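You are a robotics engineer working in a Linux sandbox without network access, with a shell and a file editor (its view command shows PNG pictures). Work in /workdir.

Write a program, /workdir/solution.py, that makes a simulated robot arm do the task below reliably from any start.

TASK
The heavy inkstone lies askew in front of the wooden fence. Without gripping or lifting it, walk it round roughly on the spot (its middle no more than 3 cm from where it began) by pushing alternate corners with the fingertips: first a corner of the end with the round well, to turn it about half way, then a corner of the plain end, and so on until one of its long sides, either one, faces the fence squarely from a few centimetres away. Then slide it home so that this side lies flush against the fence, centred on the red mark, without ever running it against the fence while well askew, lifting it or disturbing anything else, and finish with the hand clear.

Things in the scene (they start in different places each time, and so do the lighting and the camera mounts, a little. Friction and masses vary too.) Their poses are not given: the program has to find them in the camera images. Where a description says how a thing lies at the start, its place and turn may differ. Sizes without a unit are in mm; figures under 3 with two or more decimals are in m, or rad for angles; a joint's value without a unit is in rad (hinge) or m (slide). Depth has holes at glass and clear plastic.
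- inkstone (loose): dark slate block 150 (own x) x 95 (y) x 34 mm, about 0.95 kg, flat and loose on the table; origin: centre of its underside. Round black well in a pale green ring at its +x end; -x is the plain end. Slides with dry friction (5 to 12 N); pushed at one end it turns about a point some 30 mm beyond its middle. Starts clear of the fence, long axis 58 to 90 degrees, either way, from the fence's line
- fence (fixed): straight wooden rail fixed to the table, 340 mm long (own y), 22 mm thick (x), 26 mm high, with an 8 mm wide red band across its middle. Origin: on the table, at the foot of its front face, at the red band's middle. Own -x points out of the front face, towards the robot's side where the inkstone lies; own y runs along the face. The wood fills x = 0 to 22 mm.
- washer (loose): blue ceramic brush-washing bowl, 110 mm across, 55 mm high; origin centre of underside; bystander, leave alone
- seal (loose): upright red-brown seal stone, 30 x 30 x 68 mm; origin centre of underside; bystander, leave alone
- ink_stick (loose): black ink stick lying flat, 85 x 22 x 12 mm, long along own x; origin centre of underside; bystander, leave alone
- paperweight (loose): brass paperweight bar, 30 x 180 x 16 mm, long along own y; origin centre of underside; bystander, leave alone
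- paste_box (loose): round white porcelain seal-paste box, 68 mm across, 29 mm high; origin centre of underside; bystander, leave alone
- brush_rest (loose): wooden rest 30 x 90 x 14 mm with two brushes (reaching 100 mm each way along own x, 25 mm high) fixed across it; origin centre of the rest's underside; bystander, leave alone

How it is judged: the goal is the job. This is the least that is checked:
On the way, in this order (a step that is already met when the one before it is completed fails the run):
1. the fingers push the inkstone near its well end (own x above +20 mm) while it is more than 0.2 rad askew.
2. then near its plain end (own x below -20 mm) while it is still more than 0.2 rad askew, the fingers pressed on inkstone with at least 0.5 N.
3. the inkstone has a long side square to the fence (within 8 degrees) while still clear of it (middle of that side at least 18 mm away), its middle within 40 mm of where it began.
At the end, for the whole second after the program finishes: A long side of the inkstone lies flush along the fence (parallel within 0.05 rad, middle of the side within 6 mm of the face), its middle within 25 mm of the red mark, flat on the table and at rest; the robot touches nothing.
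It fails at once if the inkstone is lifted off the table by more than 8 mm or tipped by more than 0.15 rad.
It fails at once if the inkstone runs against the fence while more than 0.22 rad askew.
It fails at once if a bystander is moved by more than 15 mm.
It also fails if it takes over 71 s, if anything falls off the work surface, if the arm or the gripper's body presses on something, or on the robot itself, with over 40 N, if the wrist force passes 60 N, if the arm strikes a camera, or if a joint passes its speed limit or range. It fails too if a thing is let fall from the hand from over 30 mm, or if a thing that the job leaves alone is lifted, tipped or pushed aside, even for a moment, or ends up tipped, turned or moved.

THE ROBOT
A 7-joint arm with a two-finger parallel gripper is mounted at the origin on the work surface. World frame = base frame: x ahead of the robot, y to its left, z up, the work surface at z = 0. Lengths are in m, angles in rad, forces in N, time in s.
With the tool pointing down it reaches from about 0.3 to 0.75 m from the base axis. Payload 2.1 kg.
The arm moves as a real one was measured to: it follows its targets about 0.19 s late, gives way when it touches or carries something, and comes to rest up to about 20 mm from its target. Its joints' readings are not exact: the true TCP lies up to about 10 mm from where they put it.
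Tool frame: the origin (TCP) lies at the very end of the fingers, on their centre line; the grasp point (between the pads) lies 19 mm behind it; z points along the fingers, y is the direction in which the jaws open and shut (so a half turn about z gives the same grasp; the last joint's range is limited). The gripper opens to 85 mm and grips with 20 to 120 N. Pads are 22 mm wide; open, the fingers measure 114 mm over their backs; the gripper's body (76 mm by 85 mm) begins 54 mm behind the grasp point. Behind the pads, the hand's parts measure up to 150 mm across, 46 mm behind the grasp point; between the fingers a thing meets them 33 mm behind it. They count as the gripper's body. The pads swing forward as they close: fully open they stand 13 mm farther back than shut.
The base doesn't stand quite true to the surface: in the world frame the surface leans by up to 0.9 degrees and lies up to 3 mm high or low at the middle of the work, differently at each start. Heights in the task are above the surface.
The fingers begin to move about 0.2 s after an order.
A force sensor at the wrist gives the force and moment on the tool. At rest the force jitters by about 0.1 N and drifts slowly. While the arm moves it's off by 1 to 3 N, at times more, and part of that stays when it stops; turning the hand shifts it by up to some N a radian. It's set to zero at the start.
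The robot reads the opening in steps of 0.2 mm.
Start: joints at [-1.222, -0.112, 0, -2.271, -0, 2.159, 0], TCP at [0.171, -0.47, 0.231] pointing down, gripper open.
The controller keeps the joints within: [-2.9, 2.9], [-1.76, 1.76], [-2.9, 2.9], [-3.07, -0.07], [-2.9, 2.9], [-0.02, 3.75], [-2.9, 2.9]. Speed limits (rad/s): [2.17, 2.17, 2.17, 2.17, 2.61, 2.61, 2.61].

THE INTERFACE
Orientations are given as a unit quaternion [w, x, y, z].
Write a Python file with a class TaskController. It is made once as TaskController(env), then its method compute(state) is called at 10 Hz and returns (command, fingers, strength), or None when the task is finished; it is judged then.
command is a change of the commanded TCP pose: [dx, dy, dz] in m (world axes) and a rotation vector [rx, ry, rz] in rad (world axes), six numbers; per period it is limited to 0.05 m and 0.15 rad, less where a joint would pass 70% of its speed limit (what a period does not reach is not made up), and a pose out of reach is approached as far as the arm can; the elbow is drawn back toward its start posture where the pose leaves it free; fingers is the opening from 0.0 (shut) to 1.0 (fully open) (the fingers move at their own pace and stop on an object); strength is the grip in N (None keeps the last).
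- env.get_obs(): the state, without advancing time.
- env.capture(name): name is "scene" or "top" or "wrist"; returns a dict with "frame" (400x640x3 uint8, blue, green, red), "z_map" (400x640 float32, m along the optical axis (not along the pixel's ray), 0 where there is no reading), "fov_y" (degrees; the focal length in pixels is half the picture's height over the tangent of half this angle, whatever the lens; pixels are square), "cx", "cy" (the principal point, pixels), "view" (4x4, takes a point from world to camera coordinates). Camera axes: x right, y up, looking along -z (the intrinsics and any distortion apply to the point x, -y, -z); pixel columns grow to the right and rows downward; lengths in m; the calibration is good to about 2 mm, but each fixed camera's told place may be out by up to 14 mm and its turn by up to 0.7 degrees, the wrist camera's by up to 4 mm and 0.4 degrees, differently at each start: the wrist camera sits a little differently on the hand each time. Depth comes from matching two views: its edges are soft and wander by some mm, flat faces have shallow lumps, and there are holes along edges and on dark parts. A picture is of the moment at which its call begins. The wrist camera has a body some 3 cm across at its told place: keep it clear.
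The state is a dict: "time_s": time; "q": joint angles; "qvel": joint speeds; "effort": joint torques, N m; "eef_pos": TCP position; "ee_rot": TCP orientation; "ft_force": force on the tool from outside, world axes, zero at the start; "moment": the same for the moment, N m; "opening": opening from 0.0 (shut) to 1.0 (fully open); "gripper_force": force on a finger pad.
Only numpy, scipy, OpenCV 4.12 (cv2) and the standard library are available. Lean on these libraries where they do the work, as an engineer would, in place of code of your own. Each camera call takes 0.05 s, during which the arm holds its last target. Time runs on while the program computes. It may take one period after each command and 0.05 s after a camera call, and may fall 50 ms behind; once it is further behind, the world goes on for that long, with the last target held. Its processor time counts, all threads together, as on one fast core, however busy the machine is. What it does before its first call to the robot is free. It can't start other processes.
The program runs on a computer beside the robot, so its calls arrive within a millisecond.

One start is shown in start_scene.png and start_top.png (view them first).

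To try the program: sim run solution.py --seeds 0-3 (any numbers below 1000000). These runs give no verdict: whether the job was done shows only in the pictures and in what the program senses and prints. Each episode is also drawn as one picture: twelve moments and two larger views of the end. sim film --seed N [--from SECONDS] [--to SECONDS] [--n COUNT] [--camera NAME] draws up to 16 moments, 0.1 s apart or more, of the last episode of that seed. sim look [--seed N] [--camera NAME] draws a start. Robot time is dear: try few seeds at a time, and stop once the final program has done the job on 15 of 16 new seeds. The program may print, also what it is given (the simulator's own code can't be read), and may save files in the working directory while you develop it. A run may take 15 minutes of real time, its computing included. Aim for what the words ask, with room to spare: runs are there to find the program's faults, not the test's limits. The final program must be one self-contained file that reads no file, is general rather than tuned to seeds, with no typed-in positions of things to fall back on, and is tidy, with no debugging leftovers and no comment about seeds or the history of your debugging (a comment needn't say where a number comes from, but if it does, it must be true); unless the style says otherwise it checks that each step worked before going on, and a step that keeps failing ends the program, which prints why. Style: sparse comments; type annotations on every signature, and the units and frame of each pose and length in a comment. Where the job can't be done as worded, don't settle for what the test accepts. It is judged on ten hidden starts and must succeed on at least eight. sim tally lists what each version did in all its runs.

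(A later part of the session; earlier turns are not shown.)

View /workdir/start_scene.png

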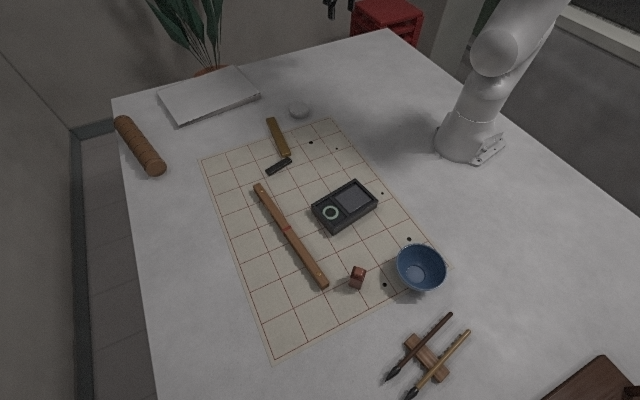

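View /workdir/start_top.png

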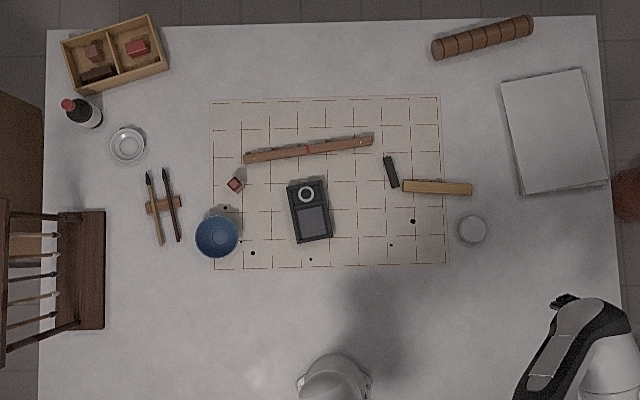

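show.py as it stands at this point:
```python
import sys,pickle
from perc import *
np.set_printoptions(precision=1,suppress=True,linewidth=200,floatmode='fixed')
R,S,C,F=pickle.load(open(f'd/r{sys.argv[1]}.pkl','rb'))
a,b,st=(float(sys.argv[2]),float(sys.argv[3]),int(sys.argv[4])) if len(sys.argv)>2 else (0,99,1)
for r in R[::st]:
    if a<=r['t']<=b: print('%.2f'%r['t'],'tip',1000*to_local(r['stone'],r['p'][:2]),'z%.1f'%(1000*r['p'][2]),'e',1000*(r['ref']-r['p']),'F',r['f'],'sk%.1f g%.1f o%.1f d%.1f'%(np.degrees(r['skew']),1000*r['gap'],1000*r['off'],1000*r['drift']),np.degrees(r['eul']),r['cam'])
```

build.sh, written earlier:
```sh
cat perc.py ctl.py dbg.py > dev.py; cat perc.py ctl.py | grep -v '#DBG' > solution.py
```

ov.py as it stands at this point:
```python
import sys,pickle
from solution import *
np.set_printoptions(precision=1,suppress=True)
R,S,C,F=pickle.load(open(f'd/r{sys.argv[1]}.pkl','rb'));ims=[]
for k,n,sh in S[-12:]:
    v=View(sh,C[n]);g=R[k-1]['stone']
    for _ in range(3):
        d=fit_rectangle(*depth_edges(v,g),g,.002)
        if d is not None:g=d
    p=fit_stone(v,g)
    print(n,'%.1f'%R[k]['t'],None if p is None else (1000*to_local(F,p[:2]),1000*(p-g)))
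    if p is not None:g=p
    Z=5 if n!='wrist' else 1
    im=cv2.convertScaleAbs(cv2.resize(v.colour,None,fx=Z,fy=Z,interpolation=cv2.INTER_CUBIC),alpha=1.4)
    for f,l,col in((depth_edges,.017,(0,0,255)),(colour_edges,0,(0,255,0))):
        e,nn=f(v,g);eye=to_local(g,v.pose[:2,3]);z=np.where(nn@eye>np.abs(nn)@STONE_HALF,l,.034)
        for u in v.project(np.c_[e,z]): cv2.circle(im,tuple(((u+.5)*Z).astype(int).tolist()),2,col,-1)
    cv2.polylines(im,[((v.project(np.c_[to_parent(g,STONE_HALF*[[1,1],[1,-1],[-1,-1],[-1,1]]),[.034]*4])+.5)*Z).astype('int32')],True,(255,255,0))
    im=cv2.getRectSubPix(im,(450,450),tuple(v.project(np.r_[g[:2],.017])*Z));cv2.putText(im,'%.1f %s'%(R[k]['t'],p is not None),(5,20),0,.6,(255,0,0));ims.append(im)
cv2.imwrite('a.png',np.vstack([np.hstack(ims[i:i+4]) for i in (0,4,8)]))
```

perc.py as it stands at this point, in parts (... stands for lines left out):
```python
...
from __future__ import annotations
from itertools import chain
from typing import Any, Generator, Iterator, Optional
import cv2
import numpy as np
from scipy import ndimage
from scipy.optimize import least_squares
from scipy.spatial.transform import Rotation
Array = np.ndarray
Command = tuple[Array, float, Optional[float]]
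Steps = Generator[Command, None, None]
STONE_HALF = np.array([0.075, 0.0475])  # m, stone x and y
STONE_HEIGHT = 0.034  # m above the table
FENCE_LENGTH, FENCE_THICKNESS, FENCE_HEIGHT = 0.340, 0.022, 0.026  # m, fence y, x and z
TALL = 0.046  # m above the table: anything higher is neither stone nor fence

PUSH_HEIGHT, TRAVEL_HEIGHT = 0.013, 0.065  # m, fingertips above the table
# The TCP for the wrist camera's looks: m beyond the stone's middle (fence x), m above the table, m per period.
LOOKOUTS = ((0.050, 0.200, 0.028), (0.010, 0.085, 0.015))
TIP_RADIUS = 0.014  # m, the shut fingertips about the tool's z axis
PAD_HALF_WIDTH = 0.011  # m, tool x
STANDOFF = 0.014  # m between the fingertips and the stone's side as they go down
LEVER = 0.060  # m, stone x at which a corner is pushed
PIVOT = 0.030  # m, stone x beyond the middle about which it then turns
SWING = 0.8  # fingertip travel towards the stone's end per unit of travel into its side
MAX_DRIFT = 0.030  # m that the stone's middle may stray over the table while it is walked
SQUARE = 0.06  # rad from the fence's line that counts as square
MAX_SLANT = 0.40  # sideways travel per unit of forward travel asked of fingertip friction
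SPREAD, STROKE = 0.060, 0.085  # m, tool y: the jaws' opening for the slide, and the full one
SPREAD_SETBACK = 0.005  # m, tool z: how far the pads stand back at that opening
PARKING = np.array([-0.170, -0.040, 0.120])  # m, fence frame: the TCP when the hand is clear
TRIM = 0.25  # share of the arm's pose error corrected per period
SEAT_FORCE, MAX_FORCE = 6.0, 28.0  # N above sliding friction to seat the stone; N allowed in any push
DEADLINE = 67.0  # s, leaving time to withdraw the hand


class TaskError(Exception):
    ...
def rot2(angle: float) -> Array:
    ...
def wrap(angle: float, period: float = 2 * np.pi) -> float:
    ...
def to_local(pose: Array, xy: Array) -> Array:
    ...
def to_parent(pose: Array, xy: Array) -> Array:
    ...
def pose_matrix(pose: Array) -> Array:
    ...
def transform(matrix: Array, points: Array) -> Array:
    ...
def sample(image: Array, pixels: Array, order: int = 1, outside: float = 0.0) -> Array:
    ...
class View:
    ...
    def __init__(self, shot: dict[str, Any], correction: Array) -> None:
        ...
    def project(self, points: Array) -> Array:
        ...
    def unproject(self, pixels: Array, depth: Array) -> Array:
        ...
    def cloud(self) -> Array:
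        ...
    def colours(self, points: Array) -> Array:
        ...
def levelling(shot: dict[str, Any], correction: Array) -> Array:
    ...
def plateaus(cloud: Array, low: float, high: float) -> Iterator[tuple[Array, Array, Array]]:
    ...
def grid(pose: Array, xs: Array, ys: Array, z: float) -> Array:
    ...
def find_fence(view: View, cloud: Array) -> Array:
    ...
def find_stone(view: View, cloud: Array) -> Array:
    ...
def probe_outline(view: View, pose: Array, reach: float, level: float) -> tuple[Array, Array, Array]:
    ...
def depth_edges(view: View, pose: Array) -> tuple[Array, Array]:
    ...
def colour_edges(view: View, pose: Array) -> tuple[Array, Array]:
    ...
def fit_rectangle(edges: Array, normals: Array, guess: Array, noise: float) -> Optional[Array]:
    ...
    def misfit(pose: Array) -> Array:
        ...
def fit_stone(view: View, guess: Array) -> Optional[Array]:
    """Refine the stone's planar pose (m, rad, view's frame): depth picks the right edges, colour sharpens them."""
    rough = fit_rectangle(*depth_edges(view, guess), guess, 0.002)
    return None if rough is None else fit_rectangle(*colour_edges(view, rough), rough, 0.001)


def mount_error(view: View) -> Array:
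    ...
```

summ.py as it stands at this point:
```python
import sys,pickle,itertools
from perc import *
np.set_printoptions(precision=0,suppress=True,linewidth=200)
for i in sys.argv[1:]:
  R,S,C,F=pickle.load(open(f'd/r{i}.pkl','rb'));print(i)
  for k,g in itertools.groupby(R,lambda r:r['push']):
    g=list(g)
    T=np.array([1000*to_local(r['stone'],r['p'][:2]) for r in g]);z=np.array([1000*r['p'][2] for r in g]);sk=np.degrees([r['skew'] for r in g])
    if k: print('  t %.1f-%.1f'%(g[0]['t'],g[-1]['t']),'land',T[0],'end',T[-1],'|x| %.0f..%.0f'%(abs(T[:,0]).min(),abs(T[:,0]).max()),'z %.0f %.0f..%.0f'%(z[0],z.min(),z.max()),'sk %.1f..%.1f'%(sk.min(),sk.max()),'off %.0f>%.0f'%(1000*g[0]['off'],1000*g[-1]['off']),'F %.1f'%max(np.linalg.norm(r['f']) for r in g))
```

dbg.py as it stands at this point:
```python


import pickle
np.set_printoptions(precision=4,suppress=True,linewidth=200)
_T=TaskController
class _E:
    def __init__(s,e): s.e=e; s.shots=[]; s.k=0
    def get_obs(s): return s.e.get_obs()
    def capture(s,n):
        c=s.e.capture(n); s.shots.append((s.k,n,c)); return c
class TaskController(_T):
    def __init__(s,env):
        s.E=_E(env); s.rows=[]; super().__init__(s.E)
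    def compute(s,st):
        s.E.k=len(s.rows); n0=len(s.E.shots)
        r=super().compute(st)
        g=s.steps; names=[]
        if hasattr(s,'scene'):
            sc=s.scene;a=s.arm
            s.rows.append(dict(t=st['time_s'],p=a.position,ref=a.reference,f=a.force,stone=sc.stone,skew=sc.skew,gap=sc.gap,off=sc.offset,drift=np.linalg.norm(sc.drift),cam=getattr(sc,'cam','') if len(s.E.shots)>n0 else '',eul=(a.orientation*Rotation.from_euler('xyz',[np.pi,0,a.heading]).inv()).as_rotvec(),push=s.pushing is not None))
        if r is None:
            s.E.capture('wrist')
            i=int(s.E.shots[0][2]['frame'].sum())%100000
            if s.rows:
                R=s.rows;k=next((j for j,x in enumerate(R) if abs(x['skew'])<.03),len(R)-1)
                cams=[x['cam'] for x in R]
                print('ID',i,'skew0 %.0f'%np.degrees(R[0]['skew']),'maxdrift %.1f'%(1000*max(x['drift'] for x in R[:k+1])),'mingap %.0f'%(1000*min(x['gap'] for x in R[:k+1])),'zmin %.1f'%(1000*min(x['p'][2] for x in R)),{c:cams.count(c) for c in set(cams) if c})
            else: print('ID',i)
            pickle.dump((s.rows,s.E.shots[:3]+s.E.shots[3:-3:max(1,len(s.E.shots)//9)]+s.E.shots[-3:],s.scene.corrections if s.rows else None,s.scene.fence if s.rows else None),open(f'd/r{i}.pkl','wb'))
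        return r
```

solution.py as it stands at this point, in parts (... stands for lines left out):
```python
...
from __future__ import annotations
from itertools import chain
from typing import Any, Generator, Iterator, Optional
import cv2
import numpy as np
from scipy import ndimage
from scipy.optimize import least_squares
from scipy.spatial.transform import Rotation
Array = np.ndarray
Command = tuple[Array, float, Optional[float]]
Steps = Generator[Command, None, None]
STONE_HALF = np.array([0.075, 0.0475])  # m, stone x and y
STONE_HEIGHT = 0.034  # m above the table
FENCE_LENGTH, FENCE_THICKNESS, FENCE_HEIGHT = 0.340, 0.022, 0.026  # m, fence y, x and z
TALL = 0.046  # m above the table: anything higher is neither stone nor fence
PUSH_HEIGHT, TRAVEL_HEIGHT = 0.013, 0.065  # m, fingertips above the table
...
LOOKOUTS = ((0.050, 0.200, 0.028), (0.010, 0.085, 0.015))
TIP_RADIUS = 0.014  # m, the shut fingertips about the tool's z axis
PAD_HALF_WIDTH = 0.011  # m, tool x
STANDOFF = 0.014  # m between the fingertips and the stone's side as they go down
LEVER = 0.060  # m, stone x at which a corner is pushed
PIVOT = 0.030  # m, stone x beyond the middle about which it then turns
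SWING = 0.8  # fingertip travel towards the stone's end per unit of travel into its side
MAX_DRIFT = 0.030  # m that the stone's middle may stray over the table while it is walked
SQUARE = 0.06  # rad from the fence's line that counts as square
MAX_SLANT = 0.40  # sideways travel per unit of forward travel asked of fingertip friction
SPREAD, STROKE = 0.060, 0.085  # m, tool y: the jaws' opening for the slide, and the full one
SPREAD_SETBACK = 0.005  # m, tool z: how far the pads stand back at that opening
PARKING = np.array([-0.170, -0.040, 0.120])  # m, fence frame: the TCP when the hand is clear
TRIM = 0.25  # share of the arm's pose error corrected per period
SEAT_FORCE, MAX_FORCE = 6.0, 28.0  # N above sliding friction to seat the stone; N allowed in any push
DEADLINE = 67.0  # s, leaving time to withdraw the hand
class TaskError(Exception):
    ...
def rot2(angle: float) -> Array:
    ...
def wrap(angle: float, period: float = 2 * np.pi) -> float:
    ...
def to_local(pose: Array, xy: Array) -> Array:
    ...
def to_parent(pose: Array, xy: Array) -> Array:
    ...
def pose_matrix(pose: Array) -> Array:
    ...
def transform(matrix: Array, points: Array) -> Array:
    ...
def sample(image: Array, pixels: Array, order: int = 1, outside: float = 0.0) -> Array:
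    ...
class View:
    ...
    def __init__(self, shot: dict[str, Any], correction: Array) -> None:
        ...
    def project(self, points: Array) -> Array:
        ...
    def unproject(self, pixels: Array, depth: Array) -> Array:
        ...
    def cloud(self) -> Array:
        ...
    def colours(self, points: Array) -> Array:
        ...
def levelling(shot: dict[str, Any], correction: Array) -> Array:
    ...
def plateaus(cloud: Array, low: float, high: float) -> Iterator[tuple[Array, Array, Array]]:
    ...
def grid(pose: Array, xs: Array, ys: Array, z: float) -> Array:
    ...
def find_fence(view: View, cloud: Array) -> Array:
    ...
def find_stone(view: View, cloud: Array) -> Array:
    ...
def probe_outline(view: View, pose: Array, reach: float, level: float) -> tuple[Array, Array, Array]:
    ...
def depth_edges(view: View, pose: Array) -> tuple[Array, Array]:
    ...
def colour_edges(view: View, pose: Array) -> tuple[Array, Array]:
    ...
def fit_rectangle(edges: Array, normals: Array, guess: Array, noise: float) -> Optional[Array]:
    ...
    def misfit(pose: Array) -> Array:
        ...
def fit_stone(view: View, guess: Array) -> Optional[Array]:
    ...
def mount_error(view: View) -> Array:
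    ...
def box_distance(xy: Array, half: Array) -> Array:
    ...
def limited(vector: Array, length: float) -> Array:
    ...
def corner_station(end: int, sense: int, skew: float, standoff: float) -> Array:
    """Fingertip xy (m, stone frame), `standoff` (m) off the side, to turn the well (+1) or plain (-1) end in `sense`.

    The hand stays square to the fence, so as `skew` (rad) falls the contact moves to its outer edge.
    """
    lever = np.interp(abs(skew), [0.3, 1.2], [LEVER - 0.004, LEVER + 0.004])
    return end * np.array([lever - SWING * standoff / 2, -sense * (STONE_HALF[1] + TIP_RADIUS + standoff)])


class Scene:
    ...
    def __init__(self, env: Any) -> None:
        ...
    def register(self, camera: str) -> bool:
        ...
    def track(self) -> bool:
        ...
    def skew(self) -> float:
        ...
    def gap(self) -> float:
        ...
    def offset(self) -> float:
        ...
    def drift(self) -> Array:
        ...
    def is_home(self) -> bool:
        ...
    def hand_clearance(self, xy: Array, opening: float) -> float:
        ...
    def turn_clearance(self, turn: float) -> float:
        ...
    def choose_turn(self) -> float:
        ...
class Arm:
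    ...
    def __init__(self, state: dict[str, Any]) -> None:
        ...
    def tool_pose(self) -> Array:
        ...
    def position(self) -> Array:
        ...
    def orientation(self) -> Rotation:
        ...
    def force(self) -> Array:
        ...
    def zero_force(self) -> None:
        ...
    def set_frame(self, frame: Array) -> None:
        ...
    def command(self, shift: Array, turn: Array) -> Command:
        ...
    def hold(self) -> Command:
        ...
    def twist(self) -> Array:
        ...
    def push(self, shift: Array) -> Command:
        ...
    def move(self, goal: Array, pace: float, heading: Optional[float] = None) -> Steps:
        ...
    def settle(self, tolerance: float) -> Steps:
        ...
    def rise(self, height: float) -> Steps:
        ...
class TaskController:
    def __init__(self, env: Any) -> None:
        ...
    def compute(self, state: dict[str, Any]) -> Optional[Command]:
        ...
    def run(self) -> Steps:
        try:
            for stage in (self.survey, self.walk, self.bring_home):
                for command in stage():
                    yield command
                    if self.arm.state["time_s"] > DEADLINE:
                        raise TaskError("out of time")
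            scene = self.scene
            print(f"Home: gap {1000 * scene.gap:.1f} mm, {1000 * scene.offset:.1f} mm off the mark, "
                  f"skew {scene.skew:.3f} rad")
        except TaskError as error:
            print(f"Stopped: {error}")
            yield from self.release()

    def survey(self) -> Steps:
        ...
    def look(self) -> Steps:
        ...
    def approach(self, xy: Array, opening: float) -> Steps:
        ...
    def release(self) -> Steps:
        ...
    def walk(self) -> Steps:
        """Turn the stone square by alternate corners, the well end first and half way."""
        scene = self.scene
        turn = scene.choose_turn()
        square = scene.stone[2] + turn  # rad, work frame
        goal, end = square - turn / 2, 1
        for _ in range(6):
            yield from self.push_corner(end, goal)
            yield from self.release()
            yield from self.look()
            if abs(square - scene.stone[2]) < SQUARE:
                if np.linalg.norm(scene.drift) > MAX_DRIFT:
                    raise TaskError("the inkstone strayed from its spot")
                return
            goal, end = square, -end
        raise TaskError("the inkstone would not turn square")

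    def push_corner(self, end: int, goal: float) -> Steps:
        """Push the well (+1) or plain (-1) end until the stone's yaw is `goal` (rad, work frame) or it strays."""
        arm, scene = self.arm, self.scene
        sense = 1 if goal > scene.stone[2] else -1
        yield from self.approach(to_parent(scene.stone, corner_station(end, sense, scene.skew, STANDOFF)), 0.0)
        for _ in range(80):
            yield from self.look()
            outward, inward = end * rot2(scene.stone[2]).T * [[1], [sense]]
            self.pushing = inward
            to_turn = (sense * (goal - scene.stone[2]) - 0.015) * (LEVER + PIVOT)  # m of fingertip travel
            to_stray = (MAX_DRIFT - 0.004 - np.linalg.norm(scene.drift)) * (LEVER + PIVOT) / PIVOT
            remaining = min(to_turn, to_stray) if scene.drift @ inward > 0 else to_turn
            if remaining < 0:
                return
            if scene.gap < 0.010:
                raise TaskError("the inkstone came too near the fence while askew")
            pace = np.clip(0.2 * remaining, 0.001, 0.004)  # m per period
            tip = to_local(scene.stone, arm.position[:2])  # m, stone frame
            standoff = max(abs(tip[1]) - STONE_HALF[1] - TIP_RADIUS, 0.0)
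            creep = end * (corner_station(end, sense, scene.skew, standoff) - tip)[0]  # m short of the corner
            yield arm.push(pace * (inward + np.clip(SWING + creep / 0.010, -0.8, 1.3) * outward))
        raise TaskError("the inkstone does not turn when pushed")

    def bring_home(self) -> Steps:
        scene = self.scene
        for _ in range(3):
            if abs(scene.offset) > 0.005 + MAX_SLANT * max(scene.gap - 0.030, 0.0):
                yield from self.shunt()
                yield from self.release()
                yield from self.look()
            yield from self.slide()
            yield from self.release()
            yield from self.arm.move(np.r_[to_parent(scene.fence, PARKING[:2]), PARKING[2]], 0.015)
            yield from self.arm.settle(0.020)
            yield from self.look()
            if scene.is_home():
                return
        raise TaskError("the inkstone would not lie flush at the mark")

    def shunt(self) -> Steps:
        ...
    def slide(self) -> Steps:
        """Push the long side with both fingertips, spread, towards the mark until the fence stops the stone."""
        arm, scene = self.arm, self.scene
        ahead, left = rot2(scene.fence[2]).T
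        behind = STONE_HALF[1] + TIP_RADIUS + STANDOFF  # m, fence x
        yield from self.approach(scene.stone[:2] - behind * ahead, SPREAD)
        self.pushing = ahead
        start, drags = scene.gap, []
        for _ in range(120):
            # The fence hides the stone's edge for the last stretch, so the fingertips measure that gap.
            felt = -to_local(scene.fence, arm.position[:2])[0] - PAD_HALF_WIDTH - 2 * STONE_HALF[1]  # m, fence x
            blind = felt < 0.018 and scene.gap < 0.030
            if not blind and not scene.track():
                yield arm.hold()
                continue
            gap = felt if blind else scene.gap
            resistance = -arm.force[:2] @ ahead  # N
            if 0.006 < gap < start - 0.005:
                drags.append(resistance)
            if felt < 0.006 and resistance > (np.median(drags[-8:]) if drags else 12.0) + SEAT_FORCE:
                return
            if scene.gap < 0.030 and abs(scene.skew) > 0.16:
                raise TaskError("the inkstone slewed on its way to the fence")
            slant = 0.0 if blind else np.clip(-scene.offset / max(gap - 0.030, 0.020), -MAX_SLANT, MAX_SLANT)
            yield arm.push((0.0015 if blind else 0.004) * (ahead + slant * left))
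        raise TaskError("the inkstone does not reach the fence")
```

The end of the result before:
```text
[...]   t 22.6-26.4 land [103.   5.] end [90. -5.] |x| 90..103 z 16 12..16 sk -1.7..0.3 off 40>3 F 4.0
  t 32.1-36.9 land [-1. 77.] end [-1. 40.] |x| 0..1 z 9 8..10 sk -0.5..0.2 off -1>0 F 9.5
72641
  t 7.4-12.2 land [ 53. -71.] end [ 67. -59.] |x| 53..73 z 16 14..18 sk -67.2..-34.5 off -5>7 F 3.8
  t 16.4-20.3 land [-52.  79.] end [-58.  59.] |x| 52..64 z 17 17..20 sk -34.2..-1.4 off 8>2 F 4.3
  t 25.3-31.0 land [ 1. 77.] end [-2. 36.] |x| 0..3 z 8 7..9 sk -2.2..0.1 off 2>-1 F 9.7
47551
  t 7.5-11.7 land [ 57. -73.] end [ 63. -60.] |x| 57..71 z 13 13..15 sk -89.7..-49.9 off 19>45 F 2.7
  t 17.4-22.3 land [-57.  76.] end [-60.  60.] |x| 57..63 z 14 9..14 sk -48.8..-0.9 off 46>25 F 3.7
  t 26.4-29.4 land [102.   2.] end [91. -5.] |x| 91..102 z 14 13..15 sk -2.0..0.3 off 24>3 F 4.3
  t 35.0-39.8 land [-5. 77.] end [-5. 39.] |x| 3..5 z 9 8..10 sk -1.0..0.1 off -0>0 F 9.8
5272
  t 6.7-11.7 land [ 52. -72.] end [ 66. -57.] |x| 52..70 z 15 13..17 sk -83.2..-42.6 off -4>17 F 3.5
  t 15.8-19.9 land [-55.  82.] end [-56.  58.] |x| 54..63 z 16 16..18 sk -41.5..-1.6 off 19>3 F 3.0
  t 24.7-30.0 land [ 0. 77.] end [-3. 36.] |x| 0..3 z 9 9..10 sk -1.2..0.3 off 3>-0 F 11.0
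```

```bash
cd /workdir; python3 show.py 72641 7 12.2 1;echo; python3 show.py 47551 7.4 10.5 1; echo;  python3 show.py 5272 6.6 9.5 1
```

```text
7.01 tip [ 52.4 -70.7] z25.2 e [  7.5  -0.7 -12.2] F [ 0.2 -0.3 -0.2] sk-67.1 g62.8 o-5.0 d0.0 [ 0.1  1.8 -0.1] 
7.11 tip [ 52.3 -70.6] z20.1 e [ 7.6 -0.7 -7.1] F [0.1 0.5 0.0] sk-67.1 g62.8 o-5.0 d0.0 [ 0.1  1.8 -0.1] 
7.21 tip [ 52.4 -70.7] z16.9 e [ 7.4 -0.7 -3.9] F [ 0.0 -0.3 -0.4] sk-67.1 g62.8 o-5.0 d0.0 [ 0.1  1.8 -0.1] 
7.31 tip [ 52.6 -70.8] z15.7 e [ 7.2 -0.7 -2.7] F [ 0.2 -0.1  0.1] sk-67.1 g62.8 o-5.0 d0.0 [ 0.1  1.8 -0.1] 
7.41 tip [ 53.4 -70.9] z15.9 e [ 8.8  5.5 -2.9] F [0.0 0.0 0.0] sk-67.2 g63.0 o-5.1 d0.2 [ 0.1  1.8 -0.1] scene
7.56 tip [ 53.7 -71.3] z16.4 e [10.1 11.6 -3.4] F [-0.1 -0.0 -0.2] sk-67.1 g62.7 o-5.0 d0.1 [ 0.1  1.7 -0.1] scene
7.71 tip [ 56.3 -69.2] z17.0 e [11.1 14.7 -4.0] F [ 0.3  0.0 -0.1] sk-67.2 g62.9 o-5.1 d0.1 [0.2 1.6 0.1] scene
7.86 tip [ 61.3 -64.8] z17.6 e [10.2 13.6 -4.6] F [-0.0  0.3 -0.5] sk-67.2 g62.9 o-5.1 d0.2 [0.2 1.4 0.5] scene
8.01 tip [ 66.7 -60.1] z17.7 e [ 7.9 11.2 -4.7] F [-0.2 -0.4  0.3] sk-67.2 g63.0 o-5.1 d0.3 [0.3 1.2 1.0] scene
8.16 tip [ 67.7 -60.0] z17.5 e [ 5.9 12.3 -4.5] F [ 0.3 -1.0 -0.0] sk-66.0 g62.6 o-4.6 d0.4 [0.1 1.1 1.4] scene
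8.31 tip [ 68.3 -60.3] z17.5 e [ 3.8 13.5 -4.5] F [-0.5 -1.0  0.4] sk-64.8 g62.4 o-4.0 d1.0 [0.1 1.0 1.5] scene
8.46 tip [ 68.6 -60.3] z17.5 e [ 1.5 13.3 -4.5] F [-0.2 -1.1 -0.1] sk-63.0 g61.7 o-2.9 d2.1 [0.0 0.8 1.5] scene
8.61 tip [ 69.3 -60.1] z17.5 e [-1.1 12.3 -4.5] F [-0.2 -0.7 -0.3] sk-61.2 g61.3 o-1.9 d3.1 [0.0 0.6 1.3] scene
8.76 tip [ 69.6 -60.4] z17.5 e [-4.0 11.3 -4.5] F [ 0.2 -1.0 -0.2] sk-59.3 g60.9 o-0.9 d4.2 [0.0 0.5 1.2] scene
8.91 tip [ 70.2 -60.3] z17.3 e [-6.9 10.5 -4.3] F [-0.3 -1.3  0.1] sk-57.8 g60.9 o-0.0 d5.0 [-0.0  0.4  1.0] scene
9.06 tip [ 71.0 -60.1] z16.6 e [-10.0  10.0  -3.6] F [ 0.7 -1.5  0.7] sk-56.6 g60.9 o0.6 d5.6 [-0.0  0.2  0.8] scene
9.21 tip [ 71.4 -60.1] z15.7 e [-13.2   9.5  -2.7] F [ 0.8 -1.5  1.9] sk-55.4 g61.1 o1.3 d6.3 [-0.0 -0.0  0.7] scene
9.36 tip [ 71.8 -60.2] z14.6 e [-16.2   8.7  -1.6] F [ 1.0 -1.5  1.9] sk-54.2 g61.6 o2.0 d7.0 [ 0.0 -0.2  0.6] scene
9.51 tip [ 70.8 -60.6] z13.9 e [-18.7   8.1  -0.9] F [ 1.6 -1.3  1.9] sk-52.1 g61.8 o2.4 d7.4 [ 0.0 -0.4  0.5] scene
9.66 tip [ 72.7 -55.6] z14.1 e [-20.8   6.8  -1.1] F [ 2.1 -1.0  1.7] sk-52.8 g61.3 o1.6 d6.6 [ 0.1 -0.5  0.4] scene
9.81 tip [ 71.2 -55.7] z14.2 e [-22.1   5.3  -1.2] F [ 2.6 -0.7  1.9] sk-49.5 g62.4 o1.2 d6.2 [ 0.2 -0.6  0.3] scene
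9.96 tip [ 70.6 -56.1] z14.2 e [-22.9   4.1  -1.2] F [ 2.6 -0.2  1.2] sk-47.8 g64.7 o2.7 d7.9 [ 0.2 -0.7  0.2] scene
10.11 tip [ 69.2 -57.2] z14.3 e [-22.7   3.2  -1.3] F [3.0 0.2 1.8] sk-45.5 g67.4 o4.0 d9.8 [ 0.2 -0.6  0.2] scene
10.26 tip [ 69.5 -57.5] z14.4 e [-22.0   2.1  -1.4] F [3.4 0.3 1.6] sk-44.0 g71.0 o4.7 d11.9 [ 0.2 -0.6  0.2] scene
10.41 tip [ 68.6 -58.3] z14.4 e [-20.8   1.1  -1.4] F [3.2 0.4 1.4] sk-42.0 g74.3 o5.5 d14.0 [ 0.2 -0.5  0.1] scene
10.56 tip [ 68.6 -58.9] z14.5 e [-19.6   0.1  -1.5] F [3.1 0.5 0.9] sk-40.6 g77.7 o6.1 d16.5 [ 0.2 -0.4  0.1] scene
10.71 tip [ 68.4 -58.6] z14.5 e [-18.5  -0.5  -1.5] F [3.2 0.6 1.3] sk-39.7 g79.8 o6.5 d18.0 [ 0.2 -0.3  0.1] scene
10.86 tip [ 68.0 -59.1] z14.6 e [-17.6  -1.0  -1.6] F [3.3 1.0 1.4] sk-38.6 g82.0 o6.8 d19.5 [ 0.2 -0.3  0.1] scene
11.01 tip [ 67.9 -59.0] z14.6 e [-16.9  -1.4  -1.6] F [3.0 0.7 1.1] sk-37.9 g83.7 o6.8 d20.6 [ 0.1 -0.2  0.1] scene
11.16 tip [ 67.4 -59.0] z14.6 e [-16.4  -1.6  -1.6] F [3.3 0.9 0.8] sk-37.1 g84.8 o6.9 d21.2 [ 0.1 -0.2  0.1] scene
11.31 tip [ 67.8 -58.7] z14.6 e [-16.1  -1.7  -1.6] F [3.1 0.9 1.2] sk-37.0 g85.9 o6.9 d22.0 [ 0.1 -0.2  0.0] scene
11.46 tip [ 67.7 -58.7] z14.6 e [-16.1  -1.8  -1.6] F [3.3 0.8 1.2] sk-36.5 g86.8 o6.9 d22.6 [ 0.1 -0.1  0.0] scene
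11.61 tip [ 67.8 -58.7] z14.7 e [-16.1  -1.8  -1.7] F [3.0 0.8 1.2] sk-36.2 g87.8 o6.9 d23.2 [ 0.1 -0.1  0.0] scene
11.76 tip [ 67.5 -58.8] z14.7 e [-16.1  -1.9  -1.7] F [3.4 0.8 1.2] sk-35.7 g88.6 o6.9 d23.7 [ 0.1 -0.1  0.0] scene
11.91 tip [ 67.4 -58.7] z14.7 e [-16.1  -1.9  -1.7] F [3.1 0.8 1.3] sk-35.2 g89.4 o6.8 d24.2 [ 0.1 -0.1  0.0] scene
12.06 tip [ 67.3 -58.8] z14.7 e [-16.1  -1.9  -1.7] F [3.2 0.8 1.4] sk-34.8 g90.4 o6.9 d24.8 [ 0.0 -0.1  0.0] scene

7.41 tip [ 56.5 -73.3] z13.1 e [ 1.5 -2.5 -0.1] F [-0.1  0.2  0.0] sk-89.4 g65.6 o19.1 d0.0 [ 0.1  0.7 -0.0] 
7.51 tip [ 56.8 -72.7] z13.1 e [ 6.4  0.7 -0.1] F [0.0 0.0 0.0] sk-89.7 g65.7 o18.8 d0.3 [ 0.1  0.7 -0.0] scene
7.66 tip [ 56.9 -72.7] z13.2 e [11.1  3.8 -0.2] F [-0.1 -0.0  0.1] sk-89.7 g65.8 o18.8 d0.3 [ 0.1  0.7 -0.0] scene
7.81 tip [ 58.9 -71.1] z14.3 e [13.0  5.7 -1.3] F [-0.6 -0.4  0.1] sk-89.5 g65.6 o18.9 d0.1 [0.1 0.5 0.0] scene
7.96 tip [ 63.2 -67.0] z15.5 e [11.4  5.9 -2.5] F [-0.3 -0.4  0.4] sk-89.5 g65.6 o18.9 d0.2 [0.2 0.1 0.2] scene
8.11 tip [ 67.7 -62.5] z15.4 e [ 8.4  5.9 -2.4] F [ 0.5 -0.1  0.8] sk-89.5 g65.6 o18.9 d0.2 [ 0.2 -0.3  0.5] scene
8.26 tip [ 70.4 -60.4] z14.6 e [ 5.4  6.9 -1.6] F [-1.4 -1.0  0.5] sk-88.7 g64.9 o19.3 d0.3 [ 0.2 -0.5  0.7] scene
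8.41 tip [ 71.4 -60.1] z14.0 e [ 3.5  9.4 -1.0] F [-1.0 -1.5  1.0] sk-87.8 g63.7 o19.7 d0.9 [ 0.1 -0.6  0.8] scene
8.56 tip [ 70.9 -60.3] z14.0 e [ 1.9 10.5 -1.0] F [-0.7 -1.9  0.3] sk-86.0 g61.6 o20.9 d2.3 [ 0.1 -0.8  1.0] scene
8.71 tip [ 71.1 -60.1] z14.0 e [ 0.2 11.2 -1.0] F [-0.4 -2.1  0.2] sk-84.2 g60.5 o21.9 d3.1 [ 0.1 -1.0  1.3] scene
8.86 tip [ 70.5 -60.9] z14.0 e [-1.1 11.7 -1.0] F [-0.3 -2.2  0.8] sk-81.9 g59.1 o23.4 d4.5 [ 0.1 -1.1  1.4] scene
9.01 tip [ 70.1 -60.9] z14.0 e [-1.9 12.1 -1.0] F [-0.3 -2.0  0.7] sk-80.0 g58.2 o24.7 d5.7 [ 0.1 -1.1  1.2] scene
9.16 tip [ 70.1 -60.4] z14.0 e [-2.6 12.4 -1.0] F [ 0.4 -2.7  0.1] sk-78.3 g57.9 o25.9 d6.8 [ 0.1 -1.1  1.1] scene
9.31 tip [ 69.8 -60.3] z14.0 e [-3.0 12.5 -1.0] F [ 0.6 -2.2  0.5] sk-76.6 g57.5 o27.4 d8.4 [ 0.1 -1.0  0.9] scene
9.46 tip [ 68.4 -60.6] z14.1 e [-3.0 12.5 -1.1] F [ 0.8 -2.1  0.9] sk-74.5 g56.5 o29.2 d10.1 [ 0.1 -0.9  0.8] scene
9.61 tip [ 67.7 -60.5] z14.1 e [-2.7 12.7 -1.1] F [ 0.4 -2.4  0.5] sk-72.5 g56.1 o30.6 d11.6 [ 0.1 -0.8  0.7] scene
9.76 tip [ 66.6 -60.7] z14.1 e [-2.1 12.8 -1.1] F [ 0.2 -2.3  0.4] sk-70.4 g55.6 o32.2 d13.2 [ 0.1 -0.6  0.6] scene
9.91 tip [ 65.8 -61.0] z14.1 e [-1.4 13.0 -1.1] F [ 0.3 -2.5  0.4] sk-67.9 g55.5 o33.6 d14.7 [ 0.1 -0.5  0.5] scene
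10.06 tip [ 65.4 -60.8] z14.1 e [-1.0 13.1 -1.1] F [ 0.2 -2.1  1.1] sk-65.9 g55.4 o35.0 d16.1 [ 0.1 -0.4  0.4] scene
10.21 tip [ 65.3 -60.8] z14.1 e [-1.0 13.1 -1.1] F [-0.2 -2.1  0.5] sk-63.8 g55.6 o36.6 d17.7 [ 0.1 -0.3  0.3] scene
10.36 tip [ 64.6 -60.8] z14.1 e [-1.0 13.1 -1.1] F [ 0.0 -2.3  0.8] sk-61.3 g55.4 o37.9 d19.1 [ 0.1 -0.2  0.3] scene

6.62 tip [ 51.8 -72.1] z15.0 e [ 7.1 -2.3 -2.0] F [-0.0  0.5  0.0] sk-83.0 g77.1 o-4.1 d0.0 [ 0.8  2.3 -0.4] 
6.72 tip [ 52.4 -72.4] z15.1 e [11.1  2.8 -2.1] F [0.0 0.0 0.0] sk-83.0 g77.2 o-4.1 d0.1 [ 0.8  2.2 -0.4] scene
6.87 tip [ 52.7 -73.0] z15.5 e [14.9  7.9 -2.5] F [-0.1 -0.2 -0.1] sk-82.9 g77.1 o-4.0 d0.1 [ 0.7  2.2 -0.4] scene
7.02 tip [ 55.1 -71.3] z16.3 e [17.3 10.6 -3.3] F [ 0.0 -0.8  0.2] sk-82.9 g77.1 o-4.0 d0.1 [ 0.6  2.0 -0.1] scene
7.17 tip [ 60.1 -66.7] z17.0 e [16.6 10.3 -4.0] F [-0.2 -0.5 -0.5] sk-83.1 g77.2 o-4.3 d0.2 [0.6 1.8 0.5] scene
7.32 tip [ 65.3 -62.2] z17.2 e [14.2  9.5 -4.2] F [-0.3 -0.3 -0.3] sk-83.2 g77.3 o-4.3 d0.1 [0.5 1.5 1.0] scene
7.47 tip [ 69.4 -58.5] z16.9 e [10.9  9.4 -3.9] F [-0.7 -0.9  0.3] sk-83.2 g77.1 o-4.3 d0.2 [0.4 1.3 1.5] scene
7.62 tip [ 69.7 -58.7] z16.7 e [ 9.9 11.9 -3.7] F [-1.0 -2.0  0.4] sk-82.3 g76.3 o-4.0 d0.4 [0.3 1.3 1.5] scene
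7.77 tip [ 69.7 -58.7] z16.8 e [ 8.8 13.5 -3.8] F [-0.7 -2.1  0.2] sk-81.0 g75.2 o-3.1 d1.2 [0.2 1.1 1.3] scene
7.92 tip [ 69.2 -58.7] z16.9 e [ 7.2 13.7 -3.9] F [-0.8 -2.0  0.5] sk-78.8 g73.3 o-2.1 d2.3 [0.2 0.9 1.2] scene
8.07 tip [ 68.7 -58.7] z17.0 e [ 5.8 13.8 -4.0] F [-0.3 -1.9  0.4] sk-76.7 g71.5 o-0.9 d3.7 [0.1 0.7 1.0] scene
8.22 tip [ 68.2 -58.9] z17.1 e [ 4.7 14.1 -4.1] F [-0.8 -2.1  0.0] sk-74.6 g70.1 o0.3 d5.0 [0.1 0.6 0.8] scene
8.37 tip [ 67.8 -58.9] z17.1 e [ 3.8 14.6 -4.1] F [-0.5 -2.4  0.6] sk-72.7 g68.9 o1.4 d6.2 [0.0 0.5 0.7] scene
8.52 tip [ 67.4 -59.0] z17.2 e [ 3.0 15.0 -4.2] F [ 0.0 -2.0  0.4] sk-70.7 g67.7 o2.7 d7.5 [-0.0  0.4  0.6] scene
8.67 tip [ 67.1 -59.1] z17.3 e [ 2.2 15.3 -4.3] F [-0.3 -1.9  0.6] sk-68.6 g66.9 o3.9 d8.7 [-0.0  0.3  0.5] scene
8.82 tip [ 66.7 -59.1] z17.3 e [ 1.4 15.5 -4.3] F [-0.2 -1.9  0.1] sk-66.5 g66.1 o5.3 d10.0 [-0.1  0.2  0.4] scene
8.97 tip [ 66.4 -59.2] z17.4 e [ 0.5 15.6 -4.4] F [ 0.2 -2.1  0.1] sk-64.3 g65.4 o6.5 d11.3 [-0.1  0.2  0.4] scene
9.12 tip [ 65.9 -59.2] z17.4 e [-0.3 15.7 -4.4] F [ 0.1 -2.2  0.4] sk-62.1 g64.7 o7.8 d12.7 [-0.1  0.2  0.3] scene
9.27 tip [ 65.8 -59.5] z17.3 e [-1.4 15.9 -4.3] F [-0.6 -2.1  0.9] sk-60.0 g64.6 o9.1 d13.8 [-0.1  0.1  0.3] scene
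9.42 tip [ 65.4 -59.4] z17.2 e [-2.4 16.0 -4.2] F [-0.6 -2.1  1.0] sk-57.9 g64.2 o10.3 d15.1 [-0.1  0.0  0.2] scene
```

```bash
cd /workdir; sed -i 's/for k,n,sh in S\[-12:\]/for k,n,sh in S[3:15]/' ov.py; python3 ov.py 72641
```

View /workdir/a.png

```text
wrist 4.4 (array([-150.3,   -5. ]), array([-0.1, -0.4,  1.5]))
scene 9.1 (array([-149.7,    0.6]), array([-1. , -0.7, -5.3]))
scene 11.0 (array([-167.2,    6.7]), array([ -1. ,  -0. , -19.6]))
scene 16.7 (array([-173.9,    7.7]), array([-0.3,  0.3,  0.5]))
scene 18.6 (array([-159.7,    4.2]), array([ 0.1, -0. , -4.9]))
scene 21.4 (array([-146.7,    1.9]), array([-0.3, -0.3, -6. ]))
scene 27.1 (array([-125.2,    0.9]), array([-0.7,  0.1,  1.8]))
scene 29.1 (array([-74.8,  -0.7]), array([ -1.2,  -0.1, -18.8]))
top 34.2 None
wrist 35.0 None
top 35.0 None
wrist 35.0 None
```

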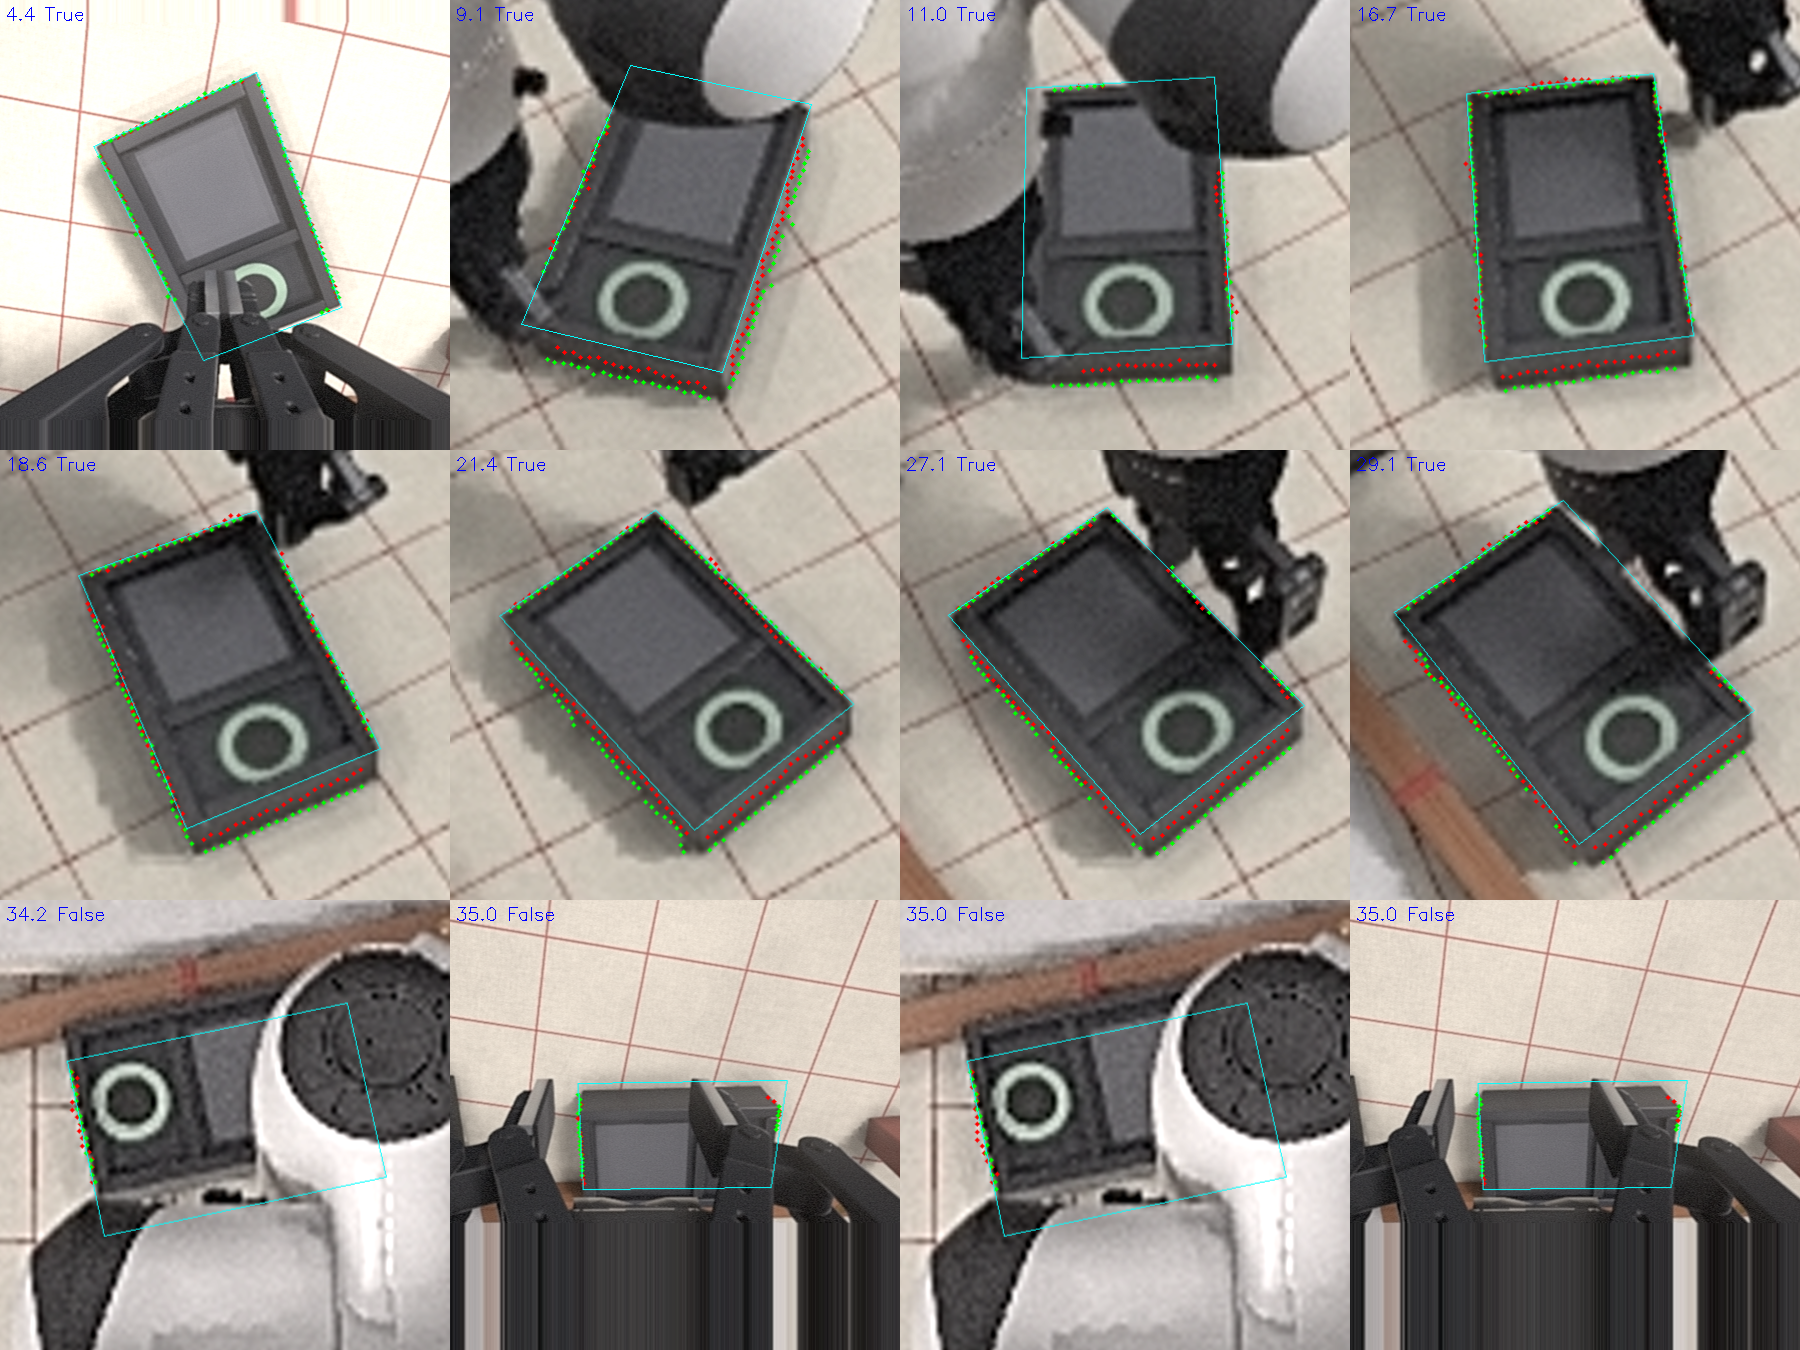

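```bash
cd /workdir; python3 - <<'E'
s=open('ctl.py').read()
s=s.replace("[LEVER - 0.004, LEVER + 0.004]","[LEVER - 0.003, LEVER + 0.004]").replace("lever - SWING * standoff / 2","lever - SWING * standoff")
s=s.replace("creep / 0.010, -0.8, 1.3)","creep / 0.020, 0.4, 1.0)")
s=s.replace('''            if not blind and not scene.track():
                yield arm.hold()
                continue
            gap = felt if blind else scene.gap
''','''            if blind:
                scene.stone = scene.stone + np.r_[max(scene.gap - felt, 0.0) * ahead, 0.0]
            elif not scene.track():
                yield arm.hold()
                continue
''').replace("if 0.006 < gap < start","if 0.006 < scene.gap < start").replace("max(gap - 0.030, 0.020)","max(scene.gap - 0.030, 0.020)")
s=s.replace("0.005 + MAX_SLANT * max(scene.gap - 0.030, 0.0)","0.004 + MAX_SLANT * max(scene.gap - 0.030, 0.0)")
s=s.replace('''            yield from self.release()
        
''','''            yield from self.release()

''')
open('ctl.py','w').write(s)
s=open('perc.py').read()
s=s.replace("LEVER = 0.060","LEVER = 0.062").replace("[-0.170, -0.040, 0.120]","[-0.230, -0.030, 0.130]")
s=s.replace('''    return None if rough is None else fit_rectangle(*colour_edges(view, rough), rough, 0.001)
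''','''    if rough is None:
        return None
    edges, normals = map(np.vstack, zip(depth_edges(view, rough), colour_edges(view, rough)))
    return fit_rectangle(edges, normals, rough, 0.0012)
''')
open('perc.py','w').write(s)
E
cat > fin.py <<'E'
import sys,pickle
from solution import *
ims=[]
for i in sys.argv[1:]:
    R,S,C,F=pickle.load(open(f'd/r{i}.pkl','rb'))
    v=View(S[-1][2],C.get('top',np.eye(4)))
    im=v.colours(grid(F,np.arange(.04,-.13,-.0005),np.arange(.11,-.11,-.0005),.03)).transpose(1,2,0)
    im=cv2.convertScaleAbs(im.copy(),alpha=1.5)
    for x in(70,220,370):cv2.line(im,(x,0),(x,25),(0,255,0));cv2.line(im,(x,255),(x,300),(0,255,0))
    cv2.putText(im,i,(5,330),0,.6,(255,0,0));ims.append(im)
while len(ims)%4: ims.append(ims[0]*0)
cv2.imwrite('a.png',np.vstack([np.hstack(ims[i:i+4]) for i in range(0,len(ims),4)]))
E
sed -i "s/s.E.capture('wrist')/s.E.capture('top')/" dbg.py; sed -i "/print('reg'/d;/print('mount'/d" ctl.py
sh build.sh; sim run dev.py --seeds 1,11,14,18,19 | tee log; python3 summ.py $(awk '/ID/{print $2}' log); python3 fin.py $(awk '/ID/{print $2}' log)
```

View /workdir/a.png

```text
seed 1: ran (33.95 s, 0.05 s of it while the program computed)
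  peaks (forces smoothed over 0.04 s; joint_speed as a share of its limit): {'wrist_N': 11.35, 'joint_speed': 0.47}
  printed:
    room 1.17 0.049
    room -1.97 0.049
    approach 4.5 room 0.056
    walked -34.0 [-0.0035  0.0181] 0.069 0.0135
    approach 13.2 room 0.205
    walked -0.4 [0.0128 0.0057] 0.0888 -0.0019
    approach 20.6 room 0.166
    seated felt 0.7 drag 3.3
    Home: gap -0.2 mm, -1.4 mm off the mark, skew -0.000 rad
    ID 72641 skew0 -67 maxdrift 20.7 mingap 60 zmin 3.0 {'scene': 84, 'wrist': 1}
seed 11: ran (42.93 s, 0.07 s of it while the program computed)
  peaks (forces smoothed over 0.04 s; joint_speed as a share of its limit): {'wrist_N': 11.75, 'joint_speed': 0.36}
  printed:
    room 1.47 0.041
    room -1.67 0.038
    approach 4.6 room 0.083
    walked -41.9 [0.0134 0.0214] 0.0616 0.0581
    approach 12.8 room 0.04
    walked 0.3 [ 0.0232 -0.0027] 0.0847 0.0365
    approach 22.9 room 0.069
    shunted -1.2 0.0872 0.0006
    approach 30.8 room 0.085
    seated felt 1.8 drag 3.6
    Home: gap -0.5 mm, -0.1 mm off the mark, skew 0.003 rad
    ID 48101 skew0 -84 maxdrift 25.2 mingap 59 zmin 8.0 {'scene': 93, 'wrist': 21}
seed 14: ran (31.97 s, 0.07 s of it while the program computed)
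  peaks (forces smoothed over 0.04 s; joint_speed as a share of its limit): {'wrist_N': 11.52, 'joint_speed': 0.4}
  printed:
    room 0.83 0.035
    room -2.31 0.037
    approach 4.4 room 0.035
    walked -23.8 [-0.0083  0.0095] 0.0747 0.0146
    approach 11.9 room 0.214
    walked -0.0 [0.0027 0.0018] 0.0914 0.0053
    approach 18.8 room 0.175
    seated felt 1.4 drag 3.8
    Home: gap 0.4 mm, -1.3 mm off the mark, skew 0.004 rad
    ID 85359 skew0 -48 maxdrift 14.1 mingap 54 zmin 4.2 {'scene': 76}
seed 18: ran (30.86 s, 0.06 s of it while the program computed)
  peaks (forces smoothed over 0.04 s; joint_speed as a share of its limit): {'wrist_N': 11.01, 'joint_speed': 0.4}
  printed:
    room 0.99 0.03
    room -2.16 0.029
    approach 4.5 room 0.032
    walked -28.3 [0.0031 0.0161] 0.053 0.0223
    approach 11.8 room 0.055
    walked 0.6 [0.0104 0.0004] 0.0719 0.0083
    approach 19.5 room 0.05
    seated felt 0.7 drag 3.2
    Home: gap -1.1 mm, -1.9 mm off the mark, skew 0.003 rad
    ID 73934 skew0 -57 maxdrift 16.5 mingap 41 zmin 5.7 {'scene': 74}
seed 19: ran (32.65 s)
  peaks (forces smoothed over 0.04 s; joint_speed as a share of its limit): {'wrist_N': 10.01, 'joint_speed': 0.44}
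  printed:
    room 1.03 0.015
    room -2.11 0.04
    approach 4.8 room 0.054
    walked -29.9 [0.0027 0.0161] 0.0725 0.0345
    approach 12.1 room 0.023
    walked -0.3 [0.0118 0.0011] 0.0914 0.0214
    approach 20.3 room 0.044
    seated felt 1.1 drag 2.8
    Home: gap -0.5 mm, -2.3 mm off the mark, skew -0.003 rad
    ID 21129 skew0 -59 maxdrift 16.7 mingap 61 zmin 5.0 {'scene': 81}
seed 1 drawn, picture: /workdir/pics/film_17_1.png
seed 11 drawn, picture: /workdir/pics/film_17_11.png
seed 14 drawn, picture: /workdir/pics/film_17_14.png
seed 18 drawn, picture: /workdir/pics/film_17_18.png
seed 19 drawn, picture: /workdir/pics/film_17_19.png
5 run
72641
  t 7.4-11.9 land [ 50. -71.] end [ 76. -58.] |x| 50..77 z 16 13..17 sk -67.3..-34.5 off -5>13 F 2.4
  t 16.1-19.6 land [-49.  80.] end [-60.  59.] |x| 49..62 z 17 15..19 sk -33.8..-1.4 off 14>-1 F 2.8
  t 24.6-29.9 land [-0. 77.] end [-2. 58.] |x| 0..2 z 8 7..9 sk -1.2..0.1 off -2>-1 F 10.0
48101
  t 7.4-11.6 land [ 53. -74.] end [ 65. -59.] |x| 53..69 z 13 12..16 sk -84.7..-43.2 off 34>57 F 2.0
  t 16.9-21.8 land [-58.  77.] end [-65.  60.] |x| 55..65 z 19 8..19 sk -41.9..-0.9 off 58>37 F 4.1
  t 25.9-29.5 land [101.   2.] end [90. -4.] |x| 90..101 z 16 14..17 sk -1.7..-0.0 off 36>3 F 4.0
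  t 33.6-38.9 land [ 0. 81.] end [-1. 58.] |x| 0..1 z 12 12..15 sk -1.0..-0.0 off -0>-0 F 10.8
85359
  t 7.1-10.7 land [ 47. -71.] end [ 72. -58.] |x| 47..73 z 17 12..17 sk -48.0..-25.2 off 4>14 F 2.8
  t 14.9-17.7 land [-50.  78.] end [-60.  58.] |x| 50..62 z 17 16..19 sk -24.4..-1.2 off 16>6 F 3.2
  t 22.6-27.9 land [ 0. 77.] end [-3. 57.] |x| 0..3 z 9 9..10 sk -0.8..0.1 off 5>-1 F 11.1
73934
  t 7.1-10.6 land [ 49. -73.] end [ 65. -57.] |x| 49..65 z 14 14..16 sk -56.9..-29.3 off 6>22 F 2.0
  t 15.0-18.3 land [-54.  81.] end [-57.  58.] |x| 53..61 z 17 17..18 sk -28.3..-0.9 off 22>8 F 2.5
  t 22.1-26.8 land [ 1. 82.] end [-5. 58.] |x| 0..5 z 12 10..12 sk -1.9..1.2 off 8>-0 F 10.0
21129
  t 7.5-11.0 land [ 48. -74.] end [ 67. -58.] |x| 48..69 z 14 14..16 sk -59.7..-31.1 off 18>34 F 1.8
  t 15.3-19.1 land [-56.  79.] end [-64.  59.] |x| 56..64 z 17 17..17 sk -30.1..-1.6 off 35>22 F 2.2
  t 23.2-28.6 land [-5. 79.] end [-12.  58.] |x| 5..12 z 9 9..11 sk -1.4..-0.1 off 21>-0 F 8.9
```

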